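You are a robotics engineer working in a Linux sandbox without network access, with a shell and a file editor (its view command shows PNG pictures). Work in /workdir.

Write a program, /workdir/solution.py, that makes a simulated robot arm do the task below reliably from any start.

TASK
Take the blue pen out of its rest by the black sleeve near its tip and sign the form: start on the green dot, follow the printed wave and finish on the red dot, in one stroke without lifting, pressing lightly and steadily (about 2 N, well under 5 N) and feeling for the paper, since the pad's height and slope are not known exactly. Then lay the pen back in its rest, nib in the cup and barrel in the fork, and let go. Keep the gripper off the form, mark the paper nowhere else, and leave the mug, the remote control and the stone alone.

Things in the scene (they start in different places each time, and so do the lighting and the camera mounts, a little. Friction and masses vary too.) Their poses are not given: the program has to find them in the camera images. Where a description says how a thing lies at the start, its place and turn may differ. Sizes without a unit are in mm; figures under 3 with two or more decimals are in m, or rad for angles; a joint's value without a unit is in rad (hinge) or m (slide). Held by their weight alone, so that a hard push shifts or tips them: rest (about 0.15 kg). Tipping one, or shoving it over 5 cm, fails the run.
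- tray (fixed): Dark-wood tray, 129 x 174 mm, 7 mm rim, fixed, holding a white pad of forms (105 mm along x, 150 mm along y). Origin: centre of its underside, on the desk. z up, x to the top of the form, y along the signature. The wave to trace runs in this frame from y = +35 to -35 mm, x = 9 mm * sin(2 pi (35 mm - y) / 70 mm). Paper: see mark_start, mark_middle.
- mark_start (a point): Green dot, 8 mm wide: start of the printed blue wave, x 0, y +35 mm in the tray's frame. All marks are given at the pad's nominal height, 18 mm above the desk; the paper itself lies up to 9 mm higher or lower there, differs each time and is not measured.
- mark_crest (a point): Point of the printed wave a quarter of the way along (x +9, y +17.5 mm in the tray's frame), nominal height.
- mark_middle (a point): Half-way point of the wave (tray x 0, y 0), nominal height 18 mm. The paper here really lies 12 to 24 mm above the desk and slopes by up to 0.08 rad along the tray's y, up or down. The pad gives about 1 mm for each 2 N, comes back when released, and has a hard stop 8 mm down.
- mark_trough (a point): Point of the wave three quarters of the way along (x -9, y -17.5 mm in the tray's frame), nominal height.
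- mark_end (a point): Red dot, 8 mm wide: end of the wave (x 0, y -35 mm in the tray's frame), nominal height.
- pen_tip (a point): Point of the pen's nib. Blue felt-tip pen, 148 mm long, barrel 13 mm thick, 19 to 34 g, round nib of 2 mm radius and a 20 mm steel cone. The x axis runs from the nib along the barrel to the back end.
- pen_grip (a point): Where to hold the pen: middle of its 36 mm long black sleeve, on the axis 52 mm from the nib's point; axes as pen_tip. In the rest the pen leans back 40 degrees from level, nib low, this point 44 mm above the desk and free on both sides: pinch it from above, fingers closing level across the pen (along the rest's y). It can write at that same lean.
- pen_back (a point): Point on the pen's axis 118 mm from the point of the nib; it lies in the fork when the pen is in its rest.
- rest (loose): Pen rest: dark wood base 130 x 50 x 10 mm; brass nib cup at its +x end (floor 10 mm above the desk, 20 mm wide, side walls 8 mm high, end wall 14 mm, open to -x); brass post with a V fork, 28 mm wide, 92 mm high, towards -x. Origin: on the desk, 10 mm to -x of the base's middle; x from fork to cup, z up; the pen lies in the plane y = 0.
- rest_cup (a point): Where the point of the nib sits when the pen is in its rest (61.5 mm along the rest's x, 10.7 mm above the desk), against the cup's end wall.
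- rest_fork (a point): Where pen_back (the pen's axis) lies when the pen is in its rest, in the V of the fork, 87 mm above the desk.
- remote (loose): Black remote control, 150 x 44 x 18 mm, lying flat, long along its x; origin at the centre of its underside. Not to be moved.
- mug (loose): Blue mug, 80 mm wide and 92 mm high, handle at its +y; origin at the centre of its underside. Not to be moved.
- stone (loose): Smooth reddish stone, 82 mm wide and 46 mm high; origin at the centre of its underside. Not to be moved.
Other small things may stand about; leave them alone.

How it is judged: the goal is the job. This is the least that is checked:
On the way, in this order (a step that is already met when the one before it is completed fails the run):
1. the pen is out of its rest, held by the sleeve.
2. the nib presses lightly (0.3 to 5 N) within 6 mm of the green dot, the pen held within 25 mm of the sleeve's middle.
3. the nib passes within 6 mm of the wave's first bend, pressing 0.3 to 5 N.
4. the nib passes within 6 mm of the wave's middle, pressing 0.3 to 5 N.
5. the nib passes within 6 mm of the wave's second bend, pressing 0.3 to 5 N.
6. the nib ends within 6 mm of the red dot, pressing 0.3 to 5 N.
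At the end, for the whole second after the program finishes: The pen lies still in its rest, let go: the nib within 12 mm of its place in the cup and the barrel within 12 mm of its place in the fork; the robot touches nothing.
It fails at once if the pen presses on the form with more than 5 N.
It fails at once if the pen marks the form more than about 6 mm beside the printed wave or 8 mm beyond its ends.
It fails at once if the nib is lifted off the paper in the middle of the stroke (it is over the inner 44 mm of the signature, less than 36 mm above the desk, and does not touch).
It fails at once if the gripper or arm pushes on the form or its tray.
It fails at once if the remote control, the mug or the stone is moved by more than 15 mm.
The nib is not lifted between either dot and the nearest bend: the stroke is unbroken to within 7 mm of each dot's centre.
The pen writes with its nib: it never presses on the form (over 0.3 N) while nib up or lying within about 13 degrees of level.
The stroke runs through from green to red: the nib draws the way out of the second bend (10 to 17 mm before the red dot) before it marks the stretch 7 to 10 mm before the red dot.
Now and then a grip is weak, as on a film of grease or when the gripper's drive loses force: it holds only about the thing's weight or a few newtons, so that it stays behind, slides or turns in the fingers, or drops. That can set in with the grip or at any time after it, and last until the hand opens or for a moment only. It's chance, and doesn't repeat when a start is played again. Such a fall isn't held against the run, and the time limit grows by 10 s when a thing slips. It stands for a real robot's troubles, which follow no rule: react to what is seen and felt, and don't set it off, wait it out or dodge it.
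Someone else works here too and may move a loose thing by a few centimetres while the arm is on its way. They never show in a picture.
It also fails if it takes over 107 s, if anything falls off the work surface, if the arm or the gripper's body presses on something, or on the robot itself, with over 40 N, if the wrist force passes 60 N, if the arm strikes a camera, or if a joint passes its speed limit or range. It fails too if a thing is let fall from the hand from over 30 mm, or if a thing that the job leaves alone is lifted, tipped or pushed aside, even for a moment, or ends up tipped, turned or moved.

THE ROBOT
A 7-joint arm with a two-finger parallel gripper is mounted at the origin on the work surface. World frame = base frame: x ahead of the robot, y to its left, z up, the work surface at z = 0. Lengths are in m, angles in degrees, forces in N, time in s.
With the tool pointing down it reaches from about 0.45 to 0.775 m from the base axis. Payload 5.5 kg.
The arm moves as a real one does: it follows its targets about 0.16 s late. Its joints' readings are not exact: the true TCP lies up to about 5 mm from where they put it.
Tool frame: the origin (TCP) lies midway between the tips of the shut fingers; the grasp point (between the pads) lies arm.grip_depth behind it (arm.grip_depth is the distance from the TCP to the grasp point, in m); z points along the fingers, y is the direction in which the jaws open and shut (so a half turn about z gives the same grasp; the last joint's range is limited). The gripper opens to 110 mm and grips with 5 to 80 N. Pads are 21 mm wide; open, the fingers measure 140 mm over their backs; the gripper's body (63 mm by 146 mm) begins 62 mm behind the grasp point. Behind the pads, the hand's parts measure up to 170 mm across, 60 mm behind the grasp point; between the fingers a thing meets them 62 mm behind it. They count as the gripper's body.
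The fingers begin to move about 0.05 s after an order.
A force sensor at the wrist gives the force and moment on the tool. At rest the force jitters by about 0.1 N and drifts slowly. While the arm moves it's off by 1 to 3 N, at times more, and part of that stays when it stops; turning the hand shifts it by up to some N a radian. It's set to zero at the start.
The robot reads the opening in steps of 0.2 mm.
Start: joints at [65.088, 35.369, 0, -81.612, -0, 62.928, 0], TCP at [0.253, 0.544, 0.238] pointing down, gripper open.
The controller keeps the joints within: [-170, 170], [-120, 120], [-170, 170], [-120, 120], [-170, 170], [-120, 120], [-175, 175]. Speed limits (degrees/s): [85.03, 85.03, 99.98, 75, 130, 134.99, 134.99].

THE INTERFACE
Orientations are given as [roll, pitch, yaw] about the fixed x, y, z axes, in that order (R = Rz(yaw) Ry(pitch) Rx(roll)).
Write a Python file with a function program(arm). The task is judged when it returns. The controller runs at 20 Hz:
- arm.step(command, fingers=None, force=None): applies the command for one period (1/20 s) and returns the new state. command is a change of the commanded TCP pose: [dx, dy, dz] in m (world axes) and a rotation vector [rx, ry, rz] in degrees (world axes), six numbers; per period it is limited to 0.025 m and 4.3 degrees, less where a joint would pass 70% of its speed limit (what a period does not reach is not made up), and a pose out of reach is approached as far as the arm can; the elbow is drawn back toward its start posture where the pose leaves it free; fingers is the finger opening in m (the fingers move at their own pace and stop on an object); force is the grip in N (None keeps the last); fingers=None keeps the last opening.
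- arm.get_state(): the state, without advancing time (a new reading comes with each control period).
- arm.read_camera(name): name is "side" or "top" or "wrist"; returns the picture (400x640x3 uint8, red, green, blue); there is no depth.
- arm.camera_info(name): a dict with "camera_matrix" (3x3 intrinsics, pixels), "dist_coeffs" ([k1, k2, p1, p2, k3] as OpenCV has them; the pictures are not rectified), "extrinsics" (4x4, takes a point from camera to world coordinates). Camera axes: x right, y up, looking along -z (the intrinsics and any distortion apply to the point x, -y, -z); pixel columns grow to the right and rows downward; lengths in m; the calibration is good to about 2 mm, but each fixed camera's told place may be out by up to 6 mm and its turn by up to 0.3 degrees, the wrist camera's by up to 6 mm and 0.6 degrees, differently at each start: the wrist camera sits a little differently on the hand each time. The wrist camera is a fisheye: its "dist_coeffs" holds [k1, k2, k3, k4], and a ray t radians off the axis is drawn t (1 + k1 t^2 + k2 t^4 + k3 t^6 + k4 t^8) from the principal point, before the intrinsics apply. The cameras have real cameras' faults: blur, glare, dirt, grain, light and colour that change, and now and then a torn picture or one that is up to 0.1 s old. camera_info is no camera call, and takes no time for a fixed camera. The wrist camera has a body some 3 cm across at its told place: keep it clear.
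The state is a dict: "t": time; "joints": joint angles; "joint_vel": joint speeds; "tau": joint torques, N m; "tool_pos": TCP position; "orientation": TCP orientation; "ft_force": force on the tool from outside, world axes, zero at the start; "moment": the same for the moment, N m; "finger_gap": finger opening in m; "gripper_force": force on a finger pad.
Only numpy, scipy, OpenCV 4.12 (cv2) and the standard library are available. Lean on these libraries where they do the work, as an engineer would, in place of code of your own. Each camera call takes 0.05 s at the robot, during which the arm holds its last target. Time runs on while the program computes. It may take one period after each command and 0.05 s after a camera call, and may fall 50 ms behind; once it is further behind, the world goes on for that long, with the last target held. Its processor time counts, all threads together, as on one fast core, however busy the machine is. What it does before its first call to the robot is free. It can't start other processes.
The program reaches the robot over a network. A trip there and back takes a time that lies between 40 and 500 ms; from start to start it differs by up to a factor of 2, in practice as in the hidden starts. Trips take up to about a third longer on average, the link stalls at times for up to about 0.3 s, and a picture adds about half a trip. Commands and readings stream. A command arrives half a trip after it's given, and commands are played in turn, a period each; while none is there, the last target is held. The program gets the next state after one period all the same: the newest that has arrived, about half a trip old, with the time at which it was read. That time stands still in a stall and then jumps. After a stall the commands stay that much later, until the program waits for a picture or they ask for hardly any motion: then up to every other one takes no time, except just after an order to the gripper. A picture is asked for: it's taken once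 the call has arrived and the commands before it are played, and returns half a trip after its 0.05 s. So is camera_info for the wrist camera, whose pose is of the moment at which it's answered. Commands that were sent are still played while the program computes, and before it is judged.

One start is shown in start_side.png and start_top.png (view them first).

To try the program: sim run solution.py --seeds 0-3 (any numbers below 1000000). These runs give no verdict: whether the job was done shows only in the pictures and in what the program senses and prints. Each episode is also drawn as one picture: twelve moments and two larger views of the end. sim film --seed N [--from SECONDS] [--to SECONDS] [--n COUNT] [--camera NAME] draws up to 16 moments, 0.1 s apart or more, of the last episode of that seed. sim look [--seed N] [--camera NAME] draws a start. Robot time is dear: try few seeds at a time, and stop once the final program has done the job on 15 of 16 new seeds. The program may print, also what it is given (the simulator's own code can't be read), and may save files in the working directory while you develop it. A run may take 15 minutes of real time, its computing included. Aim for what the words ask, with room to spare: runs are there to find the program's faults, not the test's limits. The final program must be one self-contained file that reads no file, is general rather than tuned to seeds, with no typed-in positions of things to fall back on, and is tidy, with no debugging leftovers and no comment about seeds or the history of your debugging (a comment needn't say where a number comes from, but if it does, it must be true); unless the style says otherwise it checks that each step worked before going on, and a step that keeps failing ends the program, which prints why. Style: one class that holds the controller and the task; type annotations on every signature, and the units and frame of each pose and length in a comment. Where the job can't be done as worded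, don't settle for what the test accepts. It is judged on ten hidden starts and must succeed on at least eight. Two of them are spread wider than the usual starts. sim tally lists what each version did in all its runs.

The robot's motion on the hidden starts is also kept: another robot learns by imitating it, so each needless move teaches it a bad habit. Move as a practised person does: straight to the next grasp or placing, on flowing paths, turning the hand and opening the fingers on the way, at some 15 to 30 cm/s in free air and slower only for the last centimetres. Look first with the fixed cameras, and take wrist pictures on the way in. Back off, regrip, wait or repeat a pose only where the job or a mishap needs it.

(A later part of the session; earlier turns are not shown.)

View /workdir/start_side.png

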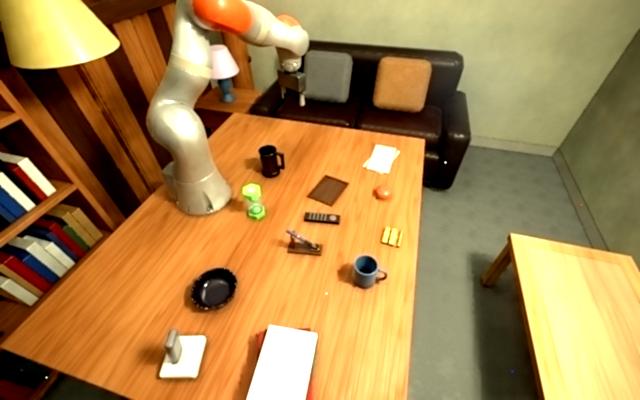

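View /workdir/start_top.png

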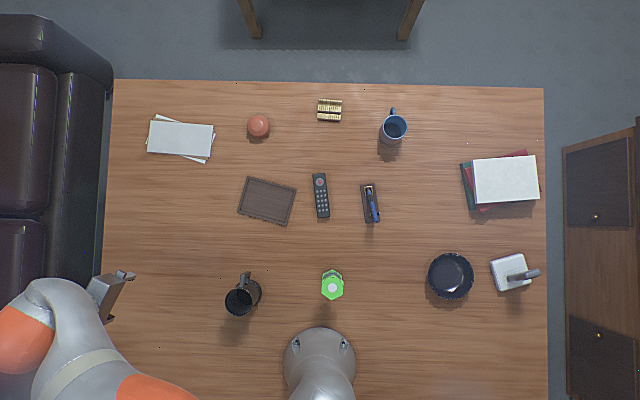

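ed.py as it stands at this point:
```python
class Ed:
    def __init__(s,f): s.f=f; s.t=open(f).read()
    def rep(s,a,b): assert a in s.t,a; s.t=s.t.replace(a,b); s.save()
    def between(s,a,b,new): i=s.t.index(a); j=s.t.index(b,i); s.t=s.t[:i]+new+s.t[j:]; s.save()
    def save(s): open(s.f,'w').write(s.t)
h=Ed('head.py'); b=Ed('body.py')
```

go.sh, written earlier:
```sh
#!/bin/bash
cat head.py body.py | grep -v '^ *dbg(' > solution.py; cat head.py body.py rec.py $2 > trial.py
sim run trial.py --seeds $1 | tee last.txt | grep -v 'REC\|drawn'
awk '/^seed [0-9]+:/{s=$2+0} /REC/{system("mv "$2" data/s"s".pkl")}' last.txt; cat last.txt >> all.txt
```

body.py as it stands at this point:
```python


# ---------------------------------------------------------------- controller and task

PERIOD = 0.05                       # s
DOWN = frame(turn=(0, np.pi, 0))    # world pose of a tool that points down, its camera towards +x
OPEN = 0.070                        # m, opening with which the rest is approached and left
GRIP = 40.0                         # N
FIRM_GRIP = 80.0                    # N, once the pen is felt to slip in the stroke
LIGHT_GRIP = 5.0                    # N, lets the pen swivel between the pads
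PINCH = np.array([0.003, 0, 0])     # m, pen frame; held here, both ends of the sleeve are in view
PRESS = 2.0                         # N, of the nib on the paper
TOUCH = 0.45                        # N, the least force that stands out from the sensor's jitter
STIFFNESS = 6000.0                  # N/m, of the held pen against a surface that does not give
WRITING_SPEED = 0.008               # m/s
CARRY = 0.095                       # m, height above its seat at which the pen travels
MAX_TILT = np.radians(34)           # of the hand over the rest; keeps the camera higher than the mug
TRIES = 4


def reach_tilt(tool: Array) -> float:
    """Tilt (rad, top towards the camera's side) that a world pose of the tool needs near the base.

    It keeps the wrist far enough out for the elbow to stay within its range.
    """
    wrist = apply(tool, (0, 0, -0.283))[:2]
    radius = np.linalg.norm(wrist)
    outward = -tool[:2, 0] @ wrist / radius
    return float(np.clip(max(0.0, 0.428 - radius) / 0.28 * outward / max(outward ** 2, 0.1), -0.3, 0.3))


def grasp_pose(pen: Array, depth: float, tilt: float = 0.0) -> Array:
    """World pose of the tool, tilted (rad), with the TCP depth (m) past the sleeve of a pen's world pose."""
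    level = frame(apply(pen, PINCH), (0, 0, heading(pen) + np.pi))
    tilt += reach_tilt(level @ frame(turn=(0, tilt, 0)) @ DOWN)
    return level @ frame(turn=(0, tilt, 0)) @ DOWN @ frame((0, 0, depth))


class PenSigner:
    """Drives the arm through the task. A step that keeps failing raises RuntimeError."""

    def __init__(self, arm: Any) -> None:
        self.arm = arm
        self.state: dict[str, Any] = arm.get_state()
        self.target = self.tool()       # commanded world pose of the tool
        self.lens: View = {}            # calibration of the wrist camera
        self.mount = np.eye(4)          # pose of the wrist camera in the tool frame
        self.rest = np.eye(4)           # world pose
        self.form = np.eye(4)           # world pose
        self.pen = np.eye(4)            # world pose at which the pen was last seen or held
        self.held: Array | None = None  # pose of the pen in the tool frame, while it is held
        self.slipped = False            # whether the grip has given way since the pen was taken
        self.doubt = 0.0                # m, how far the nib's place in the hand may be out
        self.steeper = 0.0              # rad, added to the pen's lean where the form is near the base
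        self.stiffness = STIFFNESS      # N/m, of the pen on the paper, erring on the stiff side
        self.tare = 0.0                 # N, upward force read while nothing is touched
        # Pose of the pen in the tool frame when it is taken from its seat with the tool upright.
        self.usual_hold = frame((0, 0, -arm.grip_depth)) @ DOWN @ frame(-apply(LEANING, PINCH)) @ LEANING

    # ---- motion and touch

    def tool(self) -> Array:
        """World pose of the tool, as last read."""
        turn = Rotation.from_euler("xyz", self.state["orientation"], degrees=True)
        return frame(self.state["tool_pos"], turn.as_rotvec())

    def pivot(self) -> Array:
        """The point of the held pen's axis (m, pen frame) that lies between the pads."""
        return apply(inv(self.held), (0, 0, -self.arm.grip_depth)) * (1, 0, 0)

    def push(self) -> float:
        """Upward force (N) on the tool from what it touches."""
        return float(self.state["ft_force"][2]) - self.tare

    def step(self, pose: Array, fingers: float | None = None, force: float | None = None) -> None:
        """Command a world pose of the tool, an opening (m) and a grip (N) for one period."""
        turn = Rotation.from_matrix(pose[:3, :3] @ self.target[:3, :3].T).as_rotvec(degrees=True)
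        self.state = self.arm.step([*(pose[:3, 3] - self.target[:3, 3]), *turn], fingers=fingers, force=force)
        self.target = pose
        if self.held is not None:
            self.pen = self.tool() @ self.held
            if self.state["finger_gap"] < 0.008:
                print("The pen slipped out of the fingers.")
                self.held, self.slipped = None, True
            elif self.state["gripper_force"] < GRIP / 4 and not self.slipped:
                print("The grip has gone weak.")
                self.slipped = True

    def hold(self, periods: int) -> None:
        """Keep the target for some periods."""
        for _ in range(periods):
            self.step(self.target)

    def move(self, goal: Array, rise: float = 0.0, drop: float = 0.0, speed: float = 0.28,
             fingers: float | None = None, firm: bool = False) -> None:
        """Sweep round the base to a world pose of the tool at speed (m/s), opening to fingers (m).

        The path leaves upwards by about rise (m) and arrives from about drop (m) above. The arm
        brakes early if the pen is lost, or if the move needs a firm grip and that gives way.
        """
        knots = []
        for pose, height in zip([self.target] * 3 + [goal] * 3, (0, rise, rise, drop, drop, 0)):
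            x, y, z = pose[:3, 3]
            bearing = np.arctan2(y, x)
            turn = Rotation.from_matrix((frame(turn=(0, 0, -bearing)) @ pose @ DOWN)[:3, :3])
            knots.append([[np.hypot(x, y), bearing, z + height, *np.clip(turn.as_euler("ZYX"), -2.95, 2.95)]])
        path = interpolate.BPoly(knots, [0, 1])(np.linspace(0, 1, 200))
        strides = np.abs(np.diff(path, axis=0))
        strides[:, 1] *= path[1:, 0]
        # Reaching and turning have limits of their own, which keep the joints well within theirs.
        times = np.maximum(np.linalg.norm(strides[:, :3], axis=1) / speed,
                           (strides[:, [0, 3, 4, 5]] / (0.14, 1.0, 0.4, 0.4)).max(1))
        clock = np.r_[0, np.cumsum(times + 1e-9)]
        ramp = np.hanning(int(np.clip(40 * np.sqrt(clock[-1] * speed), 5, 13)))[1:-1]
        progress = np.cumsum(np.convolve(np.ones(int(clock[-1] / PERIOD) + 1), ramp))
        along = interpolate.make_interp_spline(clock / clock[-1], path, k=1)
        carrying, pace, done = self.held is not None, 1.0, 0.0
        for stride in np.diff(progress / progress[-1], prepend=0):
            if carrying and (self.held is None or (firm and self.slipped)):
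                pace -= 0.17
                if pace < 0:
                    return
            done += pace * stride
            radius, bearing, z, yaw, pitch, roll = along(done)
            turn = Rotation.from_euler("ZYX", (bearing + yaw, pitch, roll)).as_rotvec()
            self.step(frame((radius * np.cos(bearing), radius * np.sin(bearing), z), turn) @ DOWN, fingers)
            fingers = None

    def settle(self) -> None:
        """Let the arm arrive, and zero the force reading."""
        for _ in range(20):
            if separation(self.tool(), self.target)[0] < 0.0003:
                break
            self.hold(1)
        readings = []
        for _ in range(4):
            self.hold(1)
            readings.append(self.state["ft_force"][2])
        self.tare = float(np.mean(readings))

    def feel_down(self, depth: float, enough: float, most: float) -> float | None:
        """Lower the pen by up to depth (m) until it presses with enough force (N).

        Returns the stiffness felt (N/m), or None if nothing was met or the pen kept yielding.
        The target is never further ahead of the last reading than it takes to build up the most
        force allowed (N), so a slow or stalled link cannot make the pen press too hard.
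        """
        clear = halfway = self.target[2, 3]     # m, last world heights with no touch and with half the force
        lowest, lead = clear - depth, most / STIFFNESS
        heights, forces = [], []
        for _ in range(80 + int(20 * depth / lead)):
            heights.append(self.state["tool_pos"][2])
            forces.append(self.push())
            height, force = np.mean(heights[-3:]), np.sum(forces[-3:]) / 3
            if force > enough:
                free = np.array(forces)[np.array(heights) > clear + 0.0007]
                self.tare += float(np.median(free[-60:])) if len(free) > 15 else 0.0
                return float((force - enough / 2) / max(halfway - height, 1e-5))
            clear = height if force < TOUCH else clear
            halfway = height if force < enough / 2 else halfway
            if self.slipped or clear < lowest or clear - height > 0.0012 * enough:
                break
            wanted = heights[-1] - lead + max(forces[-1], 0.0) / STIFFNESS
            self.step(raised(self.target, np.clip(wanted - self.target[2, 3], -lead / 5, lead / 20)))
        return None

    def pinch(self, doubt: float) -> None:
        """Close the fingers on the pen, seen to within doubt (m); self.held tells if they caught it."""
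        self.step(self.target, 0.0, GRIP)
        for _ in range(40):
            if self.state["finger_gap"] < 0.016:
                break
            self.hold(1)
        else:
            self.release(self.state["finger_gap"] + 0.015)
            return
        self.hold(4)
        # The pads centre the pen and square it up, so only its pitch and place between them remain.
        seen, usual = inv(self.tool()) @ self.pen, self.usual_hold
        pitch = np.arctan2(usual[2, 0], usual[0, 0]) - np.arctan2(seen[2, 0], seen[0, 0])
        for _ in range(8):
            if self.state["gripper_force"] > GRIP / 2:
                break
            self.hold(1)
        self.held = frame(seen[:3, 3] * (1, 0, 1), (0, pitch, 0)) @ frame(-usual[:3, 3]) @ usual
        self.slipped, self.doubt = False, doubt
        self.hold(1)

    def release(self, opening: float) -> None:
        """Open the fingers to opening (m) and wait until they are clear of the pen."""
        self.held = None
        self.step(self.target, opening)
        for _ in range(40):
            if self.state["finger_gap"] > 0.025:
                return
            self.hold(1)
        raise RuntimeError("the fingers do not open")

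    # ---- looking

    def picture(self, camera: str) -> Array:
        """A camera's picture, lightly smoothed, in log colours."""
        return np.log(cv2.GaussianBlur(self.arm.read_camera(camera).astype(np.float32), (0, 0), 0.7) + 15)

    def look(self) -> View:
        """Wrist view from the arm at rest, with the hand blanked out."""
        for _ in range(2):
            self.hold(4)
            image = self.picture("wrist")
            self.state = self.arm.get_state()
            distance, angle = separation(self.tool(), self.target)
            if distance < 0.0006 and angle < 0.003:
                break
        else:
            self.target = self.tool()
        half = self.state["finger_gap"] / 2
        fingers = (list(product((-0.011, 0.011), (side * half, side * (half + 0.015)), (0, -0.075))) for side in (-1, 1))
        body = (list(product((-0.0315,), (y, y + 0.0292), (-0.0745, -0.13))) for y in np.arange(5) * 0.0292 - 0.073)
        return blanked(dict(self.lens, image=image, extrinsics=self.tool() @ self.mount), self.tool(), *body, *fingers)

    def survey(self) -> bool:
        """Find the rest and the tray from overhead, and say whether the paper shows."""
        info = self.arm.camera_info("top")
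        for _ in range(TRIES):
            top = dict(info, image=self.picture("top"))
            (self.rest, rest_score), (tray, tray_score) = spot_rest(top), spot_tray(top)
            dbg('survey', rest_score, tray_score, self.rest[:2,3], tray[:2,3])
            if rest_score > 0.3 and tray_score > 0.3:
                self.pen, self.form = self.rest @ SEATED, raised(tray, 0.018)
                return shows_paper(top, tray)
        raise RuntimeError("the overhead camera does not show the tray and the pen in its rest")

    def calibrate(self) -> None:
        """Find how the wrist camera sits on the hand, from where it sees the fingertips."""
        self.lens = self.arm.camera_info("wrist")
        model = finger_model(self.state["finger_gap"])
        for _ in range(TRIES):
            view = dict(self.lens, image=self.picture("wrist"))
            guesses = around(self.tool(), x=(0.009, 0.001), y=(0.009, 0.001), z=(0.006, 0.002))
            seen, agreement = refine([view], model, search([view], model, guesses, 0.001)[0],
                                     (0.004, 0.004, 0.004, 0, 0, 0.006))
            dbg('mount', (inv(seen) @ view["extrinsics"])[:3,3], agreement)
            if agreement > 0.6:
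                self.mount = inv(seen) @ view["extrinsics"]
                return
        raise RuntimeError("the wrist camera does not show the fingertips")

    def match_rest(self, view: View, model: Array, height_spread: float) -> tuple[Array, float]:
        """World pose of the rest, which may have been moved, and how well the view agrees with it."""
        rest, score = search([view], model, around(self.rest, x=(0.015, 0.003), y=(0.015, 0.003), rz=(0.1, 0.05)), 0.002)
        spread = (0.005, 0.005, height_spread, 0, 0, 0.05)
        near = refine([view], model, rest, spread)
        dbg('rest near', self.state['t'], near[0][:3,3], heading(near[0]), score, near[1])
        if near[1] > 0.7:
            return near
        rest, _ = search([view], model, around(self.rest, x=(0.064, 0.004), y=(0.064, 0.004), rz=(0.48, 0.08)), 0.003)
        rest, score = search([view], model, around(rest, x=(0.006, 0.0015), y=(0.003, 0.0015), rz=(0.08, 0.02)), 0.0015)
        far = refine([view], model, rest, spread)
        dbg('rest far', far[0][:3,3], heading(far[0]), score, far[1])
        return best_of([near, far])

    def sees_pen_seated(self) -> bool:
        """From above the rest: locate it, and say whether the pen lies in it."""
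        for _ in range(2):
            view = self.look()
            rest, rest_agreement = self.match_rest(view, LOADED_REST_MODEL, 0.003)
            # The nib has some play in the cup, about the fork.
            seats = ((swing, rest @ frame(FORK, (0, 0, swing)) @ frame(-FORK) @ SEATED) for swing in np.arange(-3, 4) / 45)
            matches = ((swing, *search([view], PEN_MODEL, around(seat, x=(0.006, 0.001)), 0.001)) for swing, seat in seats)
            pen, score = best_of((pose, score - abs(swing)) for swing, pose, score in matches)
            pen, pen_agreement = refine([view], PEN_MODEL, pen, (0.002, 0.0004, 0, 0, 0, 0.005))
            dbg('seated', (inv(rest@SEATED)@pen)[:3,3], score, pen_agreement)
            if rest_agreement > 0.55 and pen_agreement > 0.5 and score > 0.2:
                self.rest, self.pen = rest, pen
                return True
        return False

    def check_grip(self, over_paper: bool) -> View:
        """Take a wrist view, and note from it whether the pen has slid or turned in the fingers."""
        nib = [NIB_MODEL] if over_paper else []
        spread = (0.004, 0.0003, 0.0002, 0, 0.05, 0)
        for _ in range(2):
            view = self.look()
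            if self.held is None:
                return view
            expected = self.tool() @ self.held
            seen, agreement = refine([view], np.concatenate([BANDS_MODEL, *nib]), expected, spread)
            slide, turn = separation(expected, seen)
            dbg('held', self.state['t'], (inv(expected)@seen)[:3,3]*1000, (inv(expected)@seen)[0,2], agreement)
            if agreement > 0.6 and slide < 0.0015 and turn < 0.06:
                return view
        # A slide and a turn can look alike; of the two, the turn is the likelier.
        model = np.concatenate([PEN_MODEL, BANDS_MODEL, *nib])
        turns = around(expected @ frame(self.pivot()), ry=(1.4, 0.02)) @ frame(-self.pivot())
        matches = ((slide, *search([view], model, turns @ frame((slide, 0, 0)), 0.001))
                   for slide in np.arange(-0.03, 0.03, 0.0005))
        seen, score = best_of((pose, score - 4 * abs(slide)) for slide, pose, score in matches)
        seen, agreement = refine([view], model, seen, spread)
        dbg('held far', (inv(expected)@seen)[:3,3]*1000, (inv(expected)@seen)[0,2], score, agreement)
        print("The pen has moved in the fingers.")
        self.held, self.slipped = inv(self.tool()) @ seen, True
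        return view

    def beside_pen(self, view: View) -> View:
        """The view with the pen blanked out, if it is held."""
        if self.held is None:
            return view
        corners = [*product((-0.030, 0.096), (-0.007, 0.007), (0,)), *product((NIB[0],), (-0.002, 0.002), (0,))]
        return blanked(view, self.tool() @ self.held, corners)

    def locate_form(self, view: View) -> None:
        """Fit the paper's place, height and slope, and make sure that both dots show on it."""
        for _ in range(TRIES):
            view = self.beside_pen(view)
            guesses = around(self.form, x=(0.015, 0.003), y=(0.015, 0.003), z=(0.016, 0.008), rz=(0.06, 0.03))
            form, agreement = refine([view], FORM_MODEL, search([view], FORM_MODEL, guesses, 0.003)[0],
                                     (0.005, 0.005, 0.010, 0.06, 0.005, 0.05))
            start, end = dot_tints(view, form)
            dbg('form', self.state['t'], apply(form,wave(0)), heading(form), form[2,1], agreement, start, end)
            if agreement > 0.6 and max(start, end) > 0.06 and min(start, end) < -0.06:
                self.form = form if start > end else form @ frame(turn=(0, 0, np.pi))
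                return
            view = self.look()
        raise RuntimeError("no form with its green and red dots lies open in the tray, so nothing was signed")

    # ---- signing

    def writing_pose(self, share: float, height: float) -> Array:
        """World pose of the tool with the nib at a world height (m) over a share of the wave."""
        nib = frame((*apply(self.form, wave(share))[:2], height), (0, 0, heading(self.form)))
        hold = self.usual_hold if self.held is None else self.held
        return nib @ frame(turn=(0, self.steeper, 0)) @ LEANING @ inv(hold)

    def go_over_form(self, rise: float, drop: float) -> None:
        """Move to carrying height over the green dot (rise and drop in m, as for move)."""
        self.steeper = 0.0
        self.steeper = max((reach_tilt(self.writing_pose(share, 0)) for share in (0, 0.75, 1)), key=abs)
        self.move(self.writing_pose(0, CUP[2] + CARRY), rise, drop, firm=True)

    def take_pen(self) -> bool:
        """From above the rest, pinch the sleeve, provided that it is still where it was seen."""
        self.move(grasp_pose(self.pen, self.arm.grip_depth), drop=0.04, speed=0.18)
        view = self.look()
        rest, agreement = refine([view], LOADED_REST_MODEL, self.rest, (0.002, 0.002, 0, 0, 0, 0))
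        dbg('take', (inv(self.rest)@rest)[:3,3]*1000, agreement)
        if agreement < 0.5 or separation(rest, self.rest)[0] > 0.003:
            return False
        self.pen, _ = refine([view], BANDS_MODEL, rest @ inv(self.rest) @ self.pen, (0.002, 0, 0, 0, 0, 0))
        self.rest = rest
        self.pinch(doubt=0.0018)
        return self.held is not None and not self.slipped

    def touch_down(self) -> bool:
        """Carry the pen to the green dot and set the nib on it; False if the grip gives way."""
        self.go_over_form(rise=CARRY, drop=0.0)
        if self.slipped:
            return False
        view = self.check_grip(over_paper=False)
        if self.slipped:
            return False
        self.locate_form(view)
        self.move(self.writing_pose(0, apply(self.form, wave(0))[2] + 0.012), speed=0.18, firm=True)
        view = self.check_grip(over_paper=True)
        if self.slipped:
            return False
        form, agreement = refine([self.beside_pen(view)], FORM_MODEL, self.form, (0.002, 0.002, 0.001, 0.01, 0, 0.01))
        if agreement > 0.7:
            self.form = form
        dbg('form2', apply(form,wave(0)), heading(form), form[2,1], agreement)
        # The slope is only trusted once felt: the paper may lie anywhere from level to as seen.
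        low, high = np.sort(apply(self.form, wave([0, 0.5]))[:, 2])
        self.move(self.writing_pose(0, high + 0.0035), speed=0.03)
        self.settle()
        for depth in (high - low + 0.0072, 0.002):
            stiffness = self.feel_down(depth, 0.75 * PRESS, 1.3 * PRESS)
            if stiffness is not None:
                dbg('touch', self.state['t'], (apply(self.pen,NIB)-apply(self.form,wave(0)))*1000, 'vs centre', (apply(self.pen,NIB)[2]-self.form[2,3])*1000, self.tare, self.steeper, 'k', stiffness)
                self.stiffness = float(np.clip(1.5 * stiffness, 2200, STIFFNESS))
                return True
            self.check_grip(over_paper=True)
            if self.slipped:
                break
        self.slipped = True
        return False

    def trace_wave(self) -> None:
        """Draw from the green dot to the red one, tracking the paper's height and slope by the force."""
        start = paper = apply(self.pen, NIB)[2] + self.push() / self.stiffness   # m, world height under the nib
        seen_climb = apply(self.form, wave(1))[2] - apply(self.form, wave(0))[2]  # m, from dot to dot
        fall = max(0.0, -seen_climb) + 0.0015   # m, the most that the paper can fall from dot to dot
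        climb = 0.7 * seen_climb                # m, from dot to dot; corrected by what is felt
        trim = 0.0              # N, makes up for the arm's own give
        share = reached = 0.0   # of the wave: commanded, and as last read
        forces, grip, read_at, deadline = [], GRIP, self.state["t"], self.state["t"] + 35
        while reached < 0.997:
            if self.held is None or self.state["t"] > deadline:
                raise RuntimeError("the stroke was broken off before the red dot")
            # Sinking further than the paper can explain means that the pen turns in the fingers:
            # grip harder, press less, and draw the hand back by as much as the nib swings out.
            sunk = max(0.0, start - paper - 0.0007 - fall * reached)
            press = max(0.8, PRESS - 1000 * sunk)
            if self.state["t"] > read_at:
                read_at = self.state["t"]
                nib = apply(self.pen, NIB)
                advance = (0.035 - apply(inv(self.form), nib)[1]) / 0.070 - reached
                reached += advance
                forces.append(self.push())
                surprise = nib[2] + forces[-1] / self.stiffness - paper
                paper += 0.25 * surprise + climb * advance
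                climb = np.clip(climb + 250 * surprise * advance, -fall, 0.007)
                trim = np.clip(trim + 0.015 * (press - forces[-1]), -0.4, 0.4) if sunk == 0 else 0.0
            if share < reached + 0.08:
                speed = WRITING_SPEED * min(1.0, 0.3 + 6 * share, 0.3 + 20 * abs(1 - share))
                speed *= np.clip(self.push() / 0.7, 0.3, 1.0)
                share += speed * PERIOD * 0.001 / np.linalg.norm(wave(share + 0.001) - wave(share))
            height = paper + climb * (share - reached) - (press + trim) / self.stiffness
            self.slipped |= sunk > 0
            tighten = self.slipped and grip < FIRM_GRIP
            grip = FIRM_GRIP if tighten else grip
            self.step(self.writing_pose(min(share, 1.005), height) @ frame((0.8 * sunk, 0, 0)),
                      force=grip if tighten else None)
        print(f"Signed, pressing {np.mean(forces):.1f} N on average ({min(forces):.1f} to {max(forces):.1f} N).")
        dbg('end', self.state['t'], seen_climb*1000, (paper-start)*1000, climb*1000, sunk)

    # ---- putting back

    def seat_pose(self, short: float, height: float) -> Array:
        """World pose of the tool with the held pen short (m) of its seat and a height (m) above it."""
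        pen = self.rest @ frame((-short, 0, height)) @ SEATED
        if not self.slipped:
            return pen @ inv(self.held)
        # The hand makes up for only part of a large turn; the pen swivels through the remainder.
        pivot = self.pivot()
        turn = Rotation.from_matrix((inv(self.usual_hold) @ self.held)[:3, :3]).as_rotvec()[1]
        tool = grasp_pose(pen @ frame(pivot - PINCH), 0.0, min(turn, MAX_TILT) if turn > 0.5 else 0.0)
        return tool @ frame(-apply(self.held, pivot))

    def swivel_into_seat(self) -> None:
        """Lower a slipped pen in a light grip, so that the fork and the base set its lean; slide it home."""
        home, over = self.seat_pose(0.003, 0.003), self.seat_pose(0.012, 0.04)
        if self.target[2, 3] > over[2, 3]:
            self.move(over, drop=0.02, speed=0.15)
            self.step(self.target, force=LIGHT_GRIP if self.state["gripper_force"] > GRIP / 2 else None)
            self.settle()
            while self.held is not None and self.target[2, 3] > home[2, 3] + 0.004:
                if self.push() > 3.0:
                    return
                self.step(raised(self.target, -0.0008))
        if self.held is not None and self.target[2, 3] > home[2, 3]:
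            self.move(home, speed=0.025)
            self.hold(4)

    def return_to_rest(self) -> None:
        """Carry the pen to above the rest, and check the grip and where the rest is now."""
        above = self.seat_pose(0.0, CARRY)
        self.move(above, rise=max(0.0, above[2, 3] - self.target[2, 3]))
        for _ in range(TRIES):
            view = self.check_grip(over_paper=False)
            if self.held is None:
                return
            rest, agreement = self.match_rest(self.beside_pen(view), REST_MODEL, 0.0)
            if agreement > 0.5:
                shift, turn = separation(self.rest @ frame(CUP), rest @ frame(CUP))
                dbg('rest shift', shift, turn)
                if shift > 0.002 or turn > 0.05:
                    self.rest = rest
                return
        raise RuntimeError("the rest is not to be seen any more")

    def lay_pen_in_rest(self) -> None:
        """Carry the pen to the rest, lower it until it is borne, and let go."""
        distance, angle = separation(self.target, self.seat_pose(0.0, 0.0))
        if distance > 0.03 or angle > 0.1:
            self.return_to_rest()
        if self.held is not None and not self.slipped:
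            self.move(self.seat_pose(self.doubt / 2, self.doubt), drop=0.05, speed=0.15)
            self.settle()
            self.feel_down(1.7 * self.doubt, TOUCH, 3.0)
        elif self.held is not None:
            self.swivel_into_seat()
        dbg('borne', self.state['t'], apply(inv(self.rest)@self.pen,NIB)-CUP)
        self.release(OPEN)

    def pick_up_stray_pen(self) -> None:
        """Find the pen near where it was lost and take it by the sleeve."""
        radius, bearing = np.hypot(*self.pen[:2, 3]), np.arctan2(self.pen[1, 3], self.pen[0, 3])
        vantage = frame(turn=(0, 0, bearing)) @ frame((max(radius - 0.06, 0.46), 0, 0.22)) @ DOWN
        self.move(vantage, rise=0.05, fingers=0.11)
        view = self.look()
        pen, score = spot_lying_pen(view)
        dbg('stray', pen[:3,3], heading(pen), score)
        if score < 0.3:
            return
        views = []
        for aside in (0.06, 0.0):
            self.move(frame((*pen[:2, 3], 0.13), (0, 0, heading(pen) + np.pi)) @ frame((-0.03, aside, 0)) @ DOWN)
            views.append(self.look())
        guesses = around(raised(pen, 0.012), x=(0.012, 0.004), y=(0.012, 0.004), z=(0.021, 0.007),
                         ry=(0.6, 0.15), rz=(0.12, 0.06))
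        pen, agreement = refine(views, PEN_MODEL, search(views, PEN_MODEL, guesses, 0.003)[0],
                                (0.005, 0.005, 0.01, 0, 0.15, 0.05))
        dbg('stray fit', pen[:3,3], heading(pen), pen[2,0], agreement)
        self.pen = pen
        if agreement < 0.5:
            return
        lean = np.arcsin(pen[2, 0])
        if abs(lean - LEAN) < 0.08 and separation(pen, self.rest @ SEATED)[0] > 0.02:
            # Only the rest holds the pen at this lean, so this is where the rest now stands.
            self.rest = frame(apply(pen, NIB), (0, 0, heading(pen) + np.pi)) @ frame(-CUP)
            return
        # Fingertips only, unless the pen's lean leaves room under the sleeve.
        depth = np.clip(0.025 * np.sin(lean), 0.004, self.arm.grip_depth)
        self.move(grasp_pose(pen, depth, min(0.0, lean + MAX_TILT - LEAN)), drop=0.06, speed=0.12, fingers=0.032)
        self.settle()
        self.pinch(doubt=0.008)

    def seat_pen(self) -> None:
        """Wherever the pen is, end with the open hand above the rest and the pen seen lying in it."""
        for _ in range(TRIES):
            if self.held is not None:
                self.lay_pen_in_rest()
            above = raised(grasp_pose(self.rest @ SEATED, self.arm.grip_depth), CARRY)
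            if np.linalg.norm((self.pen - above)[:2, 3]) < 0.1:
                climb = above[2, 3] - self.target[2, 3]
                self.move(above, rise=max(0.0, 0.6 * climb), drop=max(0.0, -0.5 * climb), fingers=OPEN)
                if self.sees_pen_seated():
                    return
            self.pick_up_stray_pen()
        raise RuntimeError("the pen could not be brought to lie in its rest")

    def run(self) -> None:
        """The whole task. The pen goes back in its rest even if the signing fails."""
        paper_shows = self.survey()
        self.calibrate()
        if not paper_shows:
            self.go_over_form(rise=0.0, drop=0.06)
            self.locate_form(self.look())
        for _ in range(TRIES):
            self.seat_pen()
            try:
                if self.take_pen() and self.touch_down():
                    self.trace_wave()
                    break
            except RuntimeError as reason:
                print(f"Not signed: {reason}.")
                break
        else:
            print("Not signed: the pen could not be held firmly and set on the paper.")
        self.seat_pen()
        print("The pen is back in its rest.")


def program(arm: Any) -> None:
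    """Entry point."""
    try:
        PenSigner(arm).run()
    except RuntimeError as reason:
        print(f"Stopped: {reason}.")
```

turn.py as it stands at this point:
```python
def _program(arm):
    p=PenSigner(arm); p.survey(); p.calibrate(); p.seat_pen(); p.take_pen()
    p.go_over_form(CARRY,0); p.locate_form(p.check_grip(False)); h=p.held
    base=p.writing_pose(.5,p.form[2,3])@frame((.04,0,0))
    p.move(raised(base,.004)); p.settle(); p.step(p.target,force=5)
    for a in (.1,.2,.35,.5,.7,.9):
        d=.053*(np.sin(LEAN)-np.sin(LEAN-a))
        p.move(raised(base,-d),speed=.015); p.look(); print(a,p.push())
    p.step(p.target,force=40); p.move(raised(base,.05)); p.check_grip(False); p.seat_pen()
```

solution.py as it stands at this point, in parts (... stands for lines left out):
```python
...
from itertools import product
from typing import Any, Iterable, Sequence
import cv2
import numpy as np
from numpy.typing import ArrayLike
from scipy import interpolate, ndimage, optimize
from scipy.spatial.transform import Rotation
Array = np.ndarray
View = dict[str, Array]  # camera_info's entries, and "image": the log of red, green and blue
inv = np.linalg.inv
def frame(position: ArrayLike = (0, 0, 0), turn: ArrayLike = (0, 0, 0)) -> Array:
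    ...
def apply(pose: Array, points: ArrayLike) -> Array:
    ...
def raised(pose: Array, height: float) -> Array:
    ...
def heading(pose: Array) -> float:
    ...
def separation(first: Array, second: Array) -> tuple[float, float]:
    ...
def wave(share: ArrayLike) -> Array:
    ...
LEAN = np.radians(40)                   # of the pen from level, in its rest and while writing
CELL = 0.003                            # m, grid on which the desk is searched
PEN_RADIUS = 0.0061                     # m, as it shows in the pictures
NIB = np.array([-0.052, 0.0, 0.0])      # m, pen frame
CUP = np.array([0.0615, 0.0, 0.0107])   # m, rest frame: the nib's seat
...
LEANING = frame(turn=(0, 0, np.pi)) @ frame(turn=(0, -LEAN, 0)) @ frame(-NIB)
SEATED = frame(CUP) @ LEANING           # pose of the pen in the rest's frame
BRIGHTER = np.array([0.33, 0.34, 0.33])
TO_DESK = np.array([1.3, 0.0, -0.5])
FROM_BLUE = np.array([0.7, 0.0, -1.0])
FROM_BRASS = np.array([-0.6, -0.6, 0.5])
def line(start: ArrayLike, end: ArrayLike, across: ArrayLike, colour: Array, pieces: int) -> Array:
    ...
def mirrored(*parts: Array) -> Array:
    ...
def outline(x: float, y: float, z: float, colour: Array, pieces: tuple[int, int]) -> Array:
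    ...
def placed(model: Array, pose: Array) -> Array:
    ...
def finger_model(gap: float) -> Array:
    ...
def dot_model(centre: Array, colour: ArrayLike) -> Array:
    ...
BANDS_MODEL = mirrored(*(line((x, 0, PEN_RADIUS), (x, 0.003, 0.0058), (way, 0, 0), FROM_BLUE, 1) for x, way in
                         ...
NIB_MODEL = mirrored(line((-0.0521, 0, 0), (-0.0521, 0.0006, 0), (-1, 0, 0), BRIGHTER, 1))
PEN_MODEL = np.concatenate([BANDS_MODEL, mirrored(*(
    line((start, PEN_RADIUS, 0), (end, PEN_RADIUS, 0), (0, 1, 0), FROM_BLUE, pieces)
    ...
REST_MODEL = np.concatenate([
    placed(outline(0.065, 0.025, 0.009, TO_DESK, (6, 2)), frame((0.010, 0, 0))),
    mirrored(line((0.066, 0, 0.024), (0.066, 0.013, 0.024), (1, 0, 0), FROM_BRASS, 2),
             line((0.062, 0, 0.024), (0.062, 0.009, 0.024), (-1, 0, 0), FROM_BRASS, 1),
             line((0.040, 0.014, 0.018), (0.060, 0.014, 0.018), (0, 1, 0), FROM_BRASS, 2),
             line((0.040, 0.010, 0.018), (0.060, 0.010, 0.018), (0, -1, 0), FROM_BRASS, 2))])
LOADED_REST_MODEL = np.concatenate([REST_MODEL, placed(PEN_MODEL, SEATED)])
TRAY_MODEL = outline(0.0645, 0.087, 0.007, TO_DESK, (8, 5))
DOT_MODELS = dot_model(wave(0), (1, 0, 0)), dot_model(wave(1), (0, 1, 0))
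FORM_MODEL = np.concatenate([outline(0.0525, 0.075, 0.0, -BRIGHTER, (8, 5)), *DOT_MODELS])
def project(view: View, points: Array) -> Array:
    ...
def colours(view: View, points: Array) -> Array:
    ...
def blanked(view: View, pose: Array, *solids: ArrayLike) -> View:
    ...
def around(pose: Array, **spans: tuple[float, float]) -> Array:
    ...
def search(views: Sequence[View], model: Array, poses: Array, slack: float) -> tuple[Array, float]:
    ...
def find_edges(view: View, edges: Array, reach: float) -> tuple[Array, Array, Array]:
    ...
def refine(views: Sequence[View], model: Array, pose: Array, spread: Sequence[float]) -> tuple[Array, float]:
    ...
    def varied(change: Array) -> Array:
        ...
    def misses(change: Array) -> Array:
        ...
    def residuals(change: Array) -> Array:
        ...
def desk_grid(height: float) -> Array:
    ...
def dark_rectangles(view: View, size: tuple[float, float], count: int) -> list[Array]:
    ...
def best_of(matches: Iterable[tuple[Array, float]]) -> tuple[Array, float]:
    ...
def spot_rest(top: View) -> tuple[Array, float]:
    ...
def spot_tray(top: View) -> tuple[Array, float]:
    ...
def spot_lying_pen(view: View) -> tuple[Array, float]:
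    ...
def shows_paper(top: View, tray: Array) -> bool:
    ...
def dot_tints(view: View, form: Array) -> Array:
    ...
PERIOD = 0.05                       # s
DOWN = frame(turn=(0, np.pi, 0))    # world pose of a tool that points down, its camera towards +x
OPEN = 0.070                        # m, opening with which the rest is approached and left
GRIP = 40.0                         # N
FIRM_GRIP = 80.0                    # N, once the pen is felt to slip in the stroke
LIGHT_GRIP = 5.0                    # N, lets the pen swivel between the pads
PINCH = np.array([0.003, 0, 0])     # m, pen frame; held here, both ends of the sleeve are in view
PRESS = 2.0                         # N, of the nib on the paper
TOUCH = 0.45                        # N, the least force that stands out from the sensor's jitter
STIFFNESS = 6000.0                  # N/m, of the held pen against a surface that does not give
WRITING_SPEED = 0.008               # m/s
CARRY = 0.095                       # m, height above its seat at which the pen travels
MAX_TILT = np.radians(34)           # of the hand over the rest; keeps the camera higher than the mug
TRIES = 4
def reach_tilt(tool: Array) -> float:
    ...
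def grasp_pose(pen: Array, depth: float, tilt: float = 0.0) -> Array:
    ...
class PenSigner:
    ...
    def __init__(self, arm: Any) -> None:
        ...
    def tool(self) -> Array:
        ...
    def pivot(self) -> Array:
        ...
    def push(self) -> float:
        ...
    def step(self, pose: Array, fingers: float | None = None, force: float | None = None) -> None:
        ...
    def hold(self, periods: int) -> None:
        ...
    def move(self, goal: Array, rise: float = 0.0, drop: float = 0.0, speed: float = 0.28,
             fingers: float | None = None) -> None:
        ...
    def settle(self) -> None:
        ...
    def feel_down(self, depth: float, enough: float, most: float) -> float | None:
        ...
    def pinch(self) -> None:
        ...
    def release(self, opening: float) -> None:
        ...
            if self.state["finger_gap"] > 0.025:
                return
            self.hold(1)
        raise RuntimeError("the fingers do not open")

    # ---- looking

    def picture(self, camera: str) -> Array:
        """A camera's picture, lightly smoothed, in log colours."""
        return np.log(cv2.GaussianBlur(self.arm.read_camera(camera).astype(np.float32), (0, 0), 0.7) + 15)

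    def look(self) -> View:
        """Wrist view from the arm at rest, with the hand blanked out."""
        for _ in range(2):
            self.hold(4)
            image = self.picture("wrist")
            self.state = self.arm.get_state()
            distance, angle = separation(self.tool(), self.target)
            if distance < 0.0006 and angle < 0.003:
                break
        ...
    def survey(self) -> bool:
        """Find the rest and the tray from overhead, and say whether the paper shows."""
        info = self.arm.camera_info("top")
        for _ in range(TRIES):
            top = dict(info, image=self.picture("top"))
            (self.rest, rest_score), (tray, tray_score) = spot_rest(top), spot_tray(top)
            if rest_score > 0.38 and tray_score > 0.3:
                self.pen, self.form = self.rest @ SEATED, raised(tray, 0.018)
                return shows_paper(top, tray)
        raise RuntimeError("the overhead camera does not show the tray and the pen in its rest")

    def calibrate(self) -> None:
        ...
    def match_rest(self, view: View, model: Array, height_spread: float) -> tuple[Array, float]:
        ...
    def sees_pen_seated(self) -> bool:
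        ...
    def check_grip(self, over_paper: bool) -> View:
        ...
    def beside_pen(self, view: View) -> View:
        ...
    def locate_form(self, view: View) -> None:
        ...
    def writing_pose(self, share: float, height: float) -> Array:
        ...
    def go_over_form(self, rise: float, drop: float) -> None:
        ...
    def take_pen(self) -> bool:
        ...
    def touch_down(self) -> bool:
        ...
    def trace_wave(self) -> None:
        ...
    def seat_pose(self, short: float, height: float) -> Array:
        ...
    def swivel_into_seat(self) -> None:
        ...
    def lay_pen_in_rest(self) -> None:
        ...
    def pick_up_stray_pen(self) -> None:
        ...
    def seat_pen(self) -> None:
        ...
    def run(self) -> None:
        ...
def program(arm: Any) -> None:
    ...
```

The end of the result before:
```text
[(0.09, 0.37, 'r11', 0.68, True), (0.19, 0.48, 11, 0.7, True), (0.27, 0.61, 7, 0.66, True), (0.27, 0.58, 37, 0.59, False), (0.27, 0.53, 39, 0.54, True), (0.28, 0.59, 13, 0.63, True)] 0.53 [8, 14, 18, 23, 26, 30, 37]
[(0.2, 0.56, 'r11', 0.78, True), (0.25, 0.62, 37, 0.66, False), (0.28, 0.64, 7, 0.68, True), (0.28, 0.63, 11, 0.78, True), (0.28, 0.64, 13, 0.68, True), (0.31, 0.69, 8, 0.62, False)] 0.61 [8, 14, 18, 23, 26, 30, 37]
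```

```bash
cd /workdir; python3 - <<'E'
from ed import *
b.between("    def picture(","    def look(",'''    def picture(self, camera: str) -> Array:
        """A camera's picture, lightly smoothed, in log colours; the overhead one without its veil of glare."""
        image = cv2.GaussianBlur(self.arm.read_camera(camera).astype(np.float32), (0, 0), 0.7)
        if camera == "top":
            image -= 0.75 * cv2.blur(cv2.erode(image.min(2), np.ones((41, 41))), (41, 41))[..., None]
        return np.log(image + 15)

''')
b.rep("rest_score > 0.3 ","rest_score > 0.4 ")
b.rep('''        self.pinch(doubt=0.0018)
''','''        self.pinch(doubt=0.0018)
        if self.held is not None and self.slipped:
            self.release(0.03)
            self.pinch(doubt=0.0018)
''')
E
(cat inj.py; echo "MODE='drop';DIST=.09")>i1.py; ./go.sh 13 i1.py; (cat inj.py; echo "MODE='drop';DIST=.2")>i1.py; ./go.sh 15 i1.py; sed -i 's/(.1,.2,.35,.5,.7,.9)/(.65,)/; s/p.step(p.target,force=5)/p.slipped=True; p.step(p.target,force=5)/' turn.py; ./go.sh 1 turn.py
```

```text
seed 13: stopped at 15.58 s: the force at the wrist passed 60 N (15.58 s, 0.47 s of it while the program computed)
  peaks (forces smoothed over 0.04 s; joint_speed as a share of its limit): {'wrist_N': 84.17, 'joint_speed': 0.32}
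  printed:
      survey 0.6617 0.7104 [0.5708, 0.2824] [0.496, -0.274]
      mount [-0.076, 0.0071, -0.136] 0.9167
      rest near 3.7417 [0.5649, 0.2797, 0.0024] -0.2858 0.5703 0.8571
      seated [0.0001, -0.0001, 0.0] 0.5808 0.8636
      take [-0.7715, 0.125, 0.0] 0.75
    The grip has gone weak.
    The pen slipped out of the fingers.
      borne 8.8833 [0.0767, -0.2727, 0.0909]
      stray [0.586, 0.0153, 0.0122] 3.12 0.8126
      stray fit [0.5838, 0.0152, 0.0087] 3.0915 -0.0149 0.8
1 run
seed 15: ran (92.52 s, 0.57 s of it while the program computed)
  peaks (forces smoothed over 0.04 s; joint_speed as a share of its limit): {'wrist_N': 38.1, 'joint_speed': 0.7}
  printed:
      survey 0.6918 0.7435 [0.5644, -0.3188] [0.5025, 0.1479]
      mount [-0.075, -0.0018, -0.1349] 1.0
      rest near 5.5583 [0.567, -0.3226, 0.0029] -0.4519 0.6446 0.9107
      seated [-0.0, -0.0, 0.0] 0.5736 0.8636
      take [0.5535, -0.4465, 0.0] 1.0
    The grip has gone weak.
    The pen slipped out of the fingers.
      stray [0.5353, -0.0167, 0.0122] 2.8 0.7411
      stray fit [0.5364, -0.0172, 0.0057] 2.8255 0.0184 0.8
      held 21.4 [-0.4478, -0.0003, 0.0126] -0.0146 0.8
      rest near 21.4 [0.5671, -0.3223, 0.0029] -0.4586 0.6397 0.7812
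      rest shift 0.0007 0.0067
      borne 54.85 [-0.009, 0.0025, 0.0293]
      rest near 58.1583 [0.5668, -0.3224, 0.0028] -0.4538 0.6965 0.8621
      seated [-0.0, -0.0014, -0.0] 0.6034 0.8333
      take [0.6567, -0.4408, 0.0] 0.875
      held 63.4083 [0.0254, -0.0015, -0.0031] -0.0239 0.8
      form 63.4083 [0.5152, 0.1799, 0.024] -0.2782 -0.0129 0.9783 0.0926 -0.8048
      held 64.6167 [0.091, 0.0016, 0.0013] 0.01 1.0
      form2 [0.5159, 0.1791, 0.0237] -0.2794 -0.012 0.9302
      touch 71.6833 [0.0501, -0.0089, -1.9872] vs centre -2.4087 0.0192 0.0 k 1184.5357
    Signed, pressing 1.9 N on average (1.4 to 2.5 N).
      end 83.5 0.8429 1.387 1.4761 0.0
      held 86.3833 [-0.0016, 0.002, -0.0051] -0.0299 0.8
      rest near 86.3833 [0.5671, -0.3222, 0.0028] -0.4606 0.6233 0.8929
      rest shift 0.0006 0.0069
      borne 89.5917 [-0.0008, 0.0, 0.0003]
      rest near 91.0833 [0.5665, -0.3223, 0.0038] -0.4487 0.677 0.9464
      seated [0.0, 0.0001, 0.0] 0.5753 0.9091
    The pen is back in its rest.
1 run
seed 1: ran (25.56 s, 0.47 s of it while the program computed)
  peaks (forces smoothed over 0.04 s; joint_speed as a share of its limit): {'wrist_N': 2.58, 'joint_speed': 0.39}
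  printed:
      survey 0.7151 0.8036 [0.426, 0.2648] [0.5181, -0.0975]
      mount [-0.0784, -0.0006, -0.1378] 1.0
      rest near 3.1833 [0.4357, 0.2609, 0.0017] 0.268 0.6123 0.8103
      seated [0.0001, 0.0, 0.0] 0.6216 0.7083
      take [-0.1353, -0.506, 0.0] 0.8529
      held 7.8083 [-0.128, -0.0023, -0.0026] -0.0167 0.8
      form 7.8083 [0.5188, -0.071, 0.0325] 0.264 0.022 0.9783 0.1671 -0.6801
    0.65 1.8754040020786047
      held 13.7083 [0.0, 0.0, 0.0] 0.0 0.0
      held 14.2333 [0.0, -0.0, 0.0] -0.0 0.0
      held far [0.6207, -0.0685, 2.1434] 0.662 0.1459 0.8
    The pen has moved in the fingers.
      held 16.8833 [-0.1013, 0.0079, -0.0031] -0.0004 0.8
      rest near 16.8833 [0.4354, 0.2613, 0.0017] 0.2659 0.5594 0.6562
      rest far [0.4354, 0.2613, 0.0017] 0.2659 0.5387 0.6562
      rest shift 0.0008 0.0021
      borne 21.15 [-0.0014, 0.0, 0.0098]
      rest near 24.125 [0.4357, 0.2609, 0.0024] 0.2677 0.6739 0.9464
      seated [0.0, 0.0002, 0.0] 0.5648 0.9091
1 run
```

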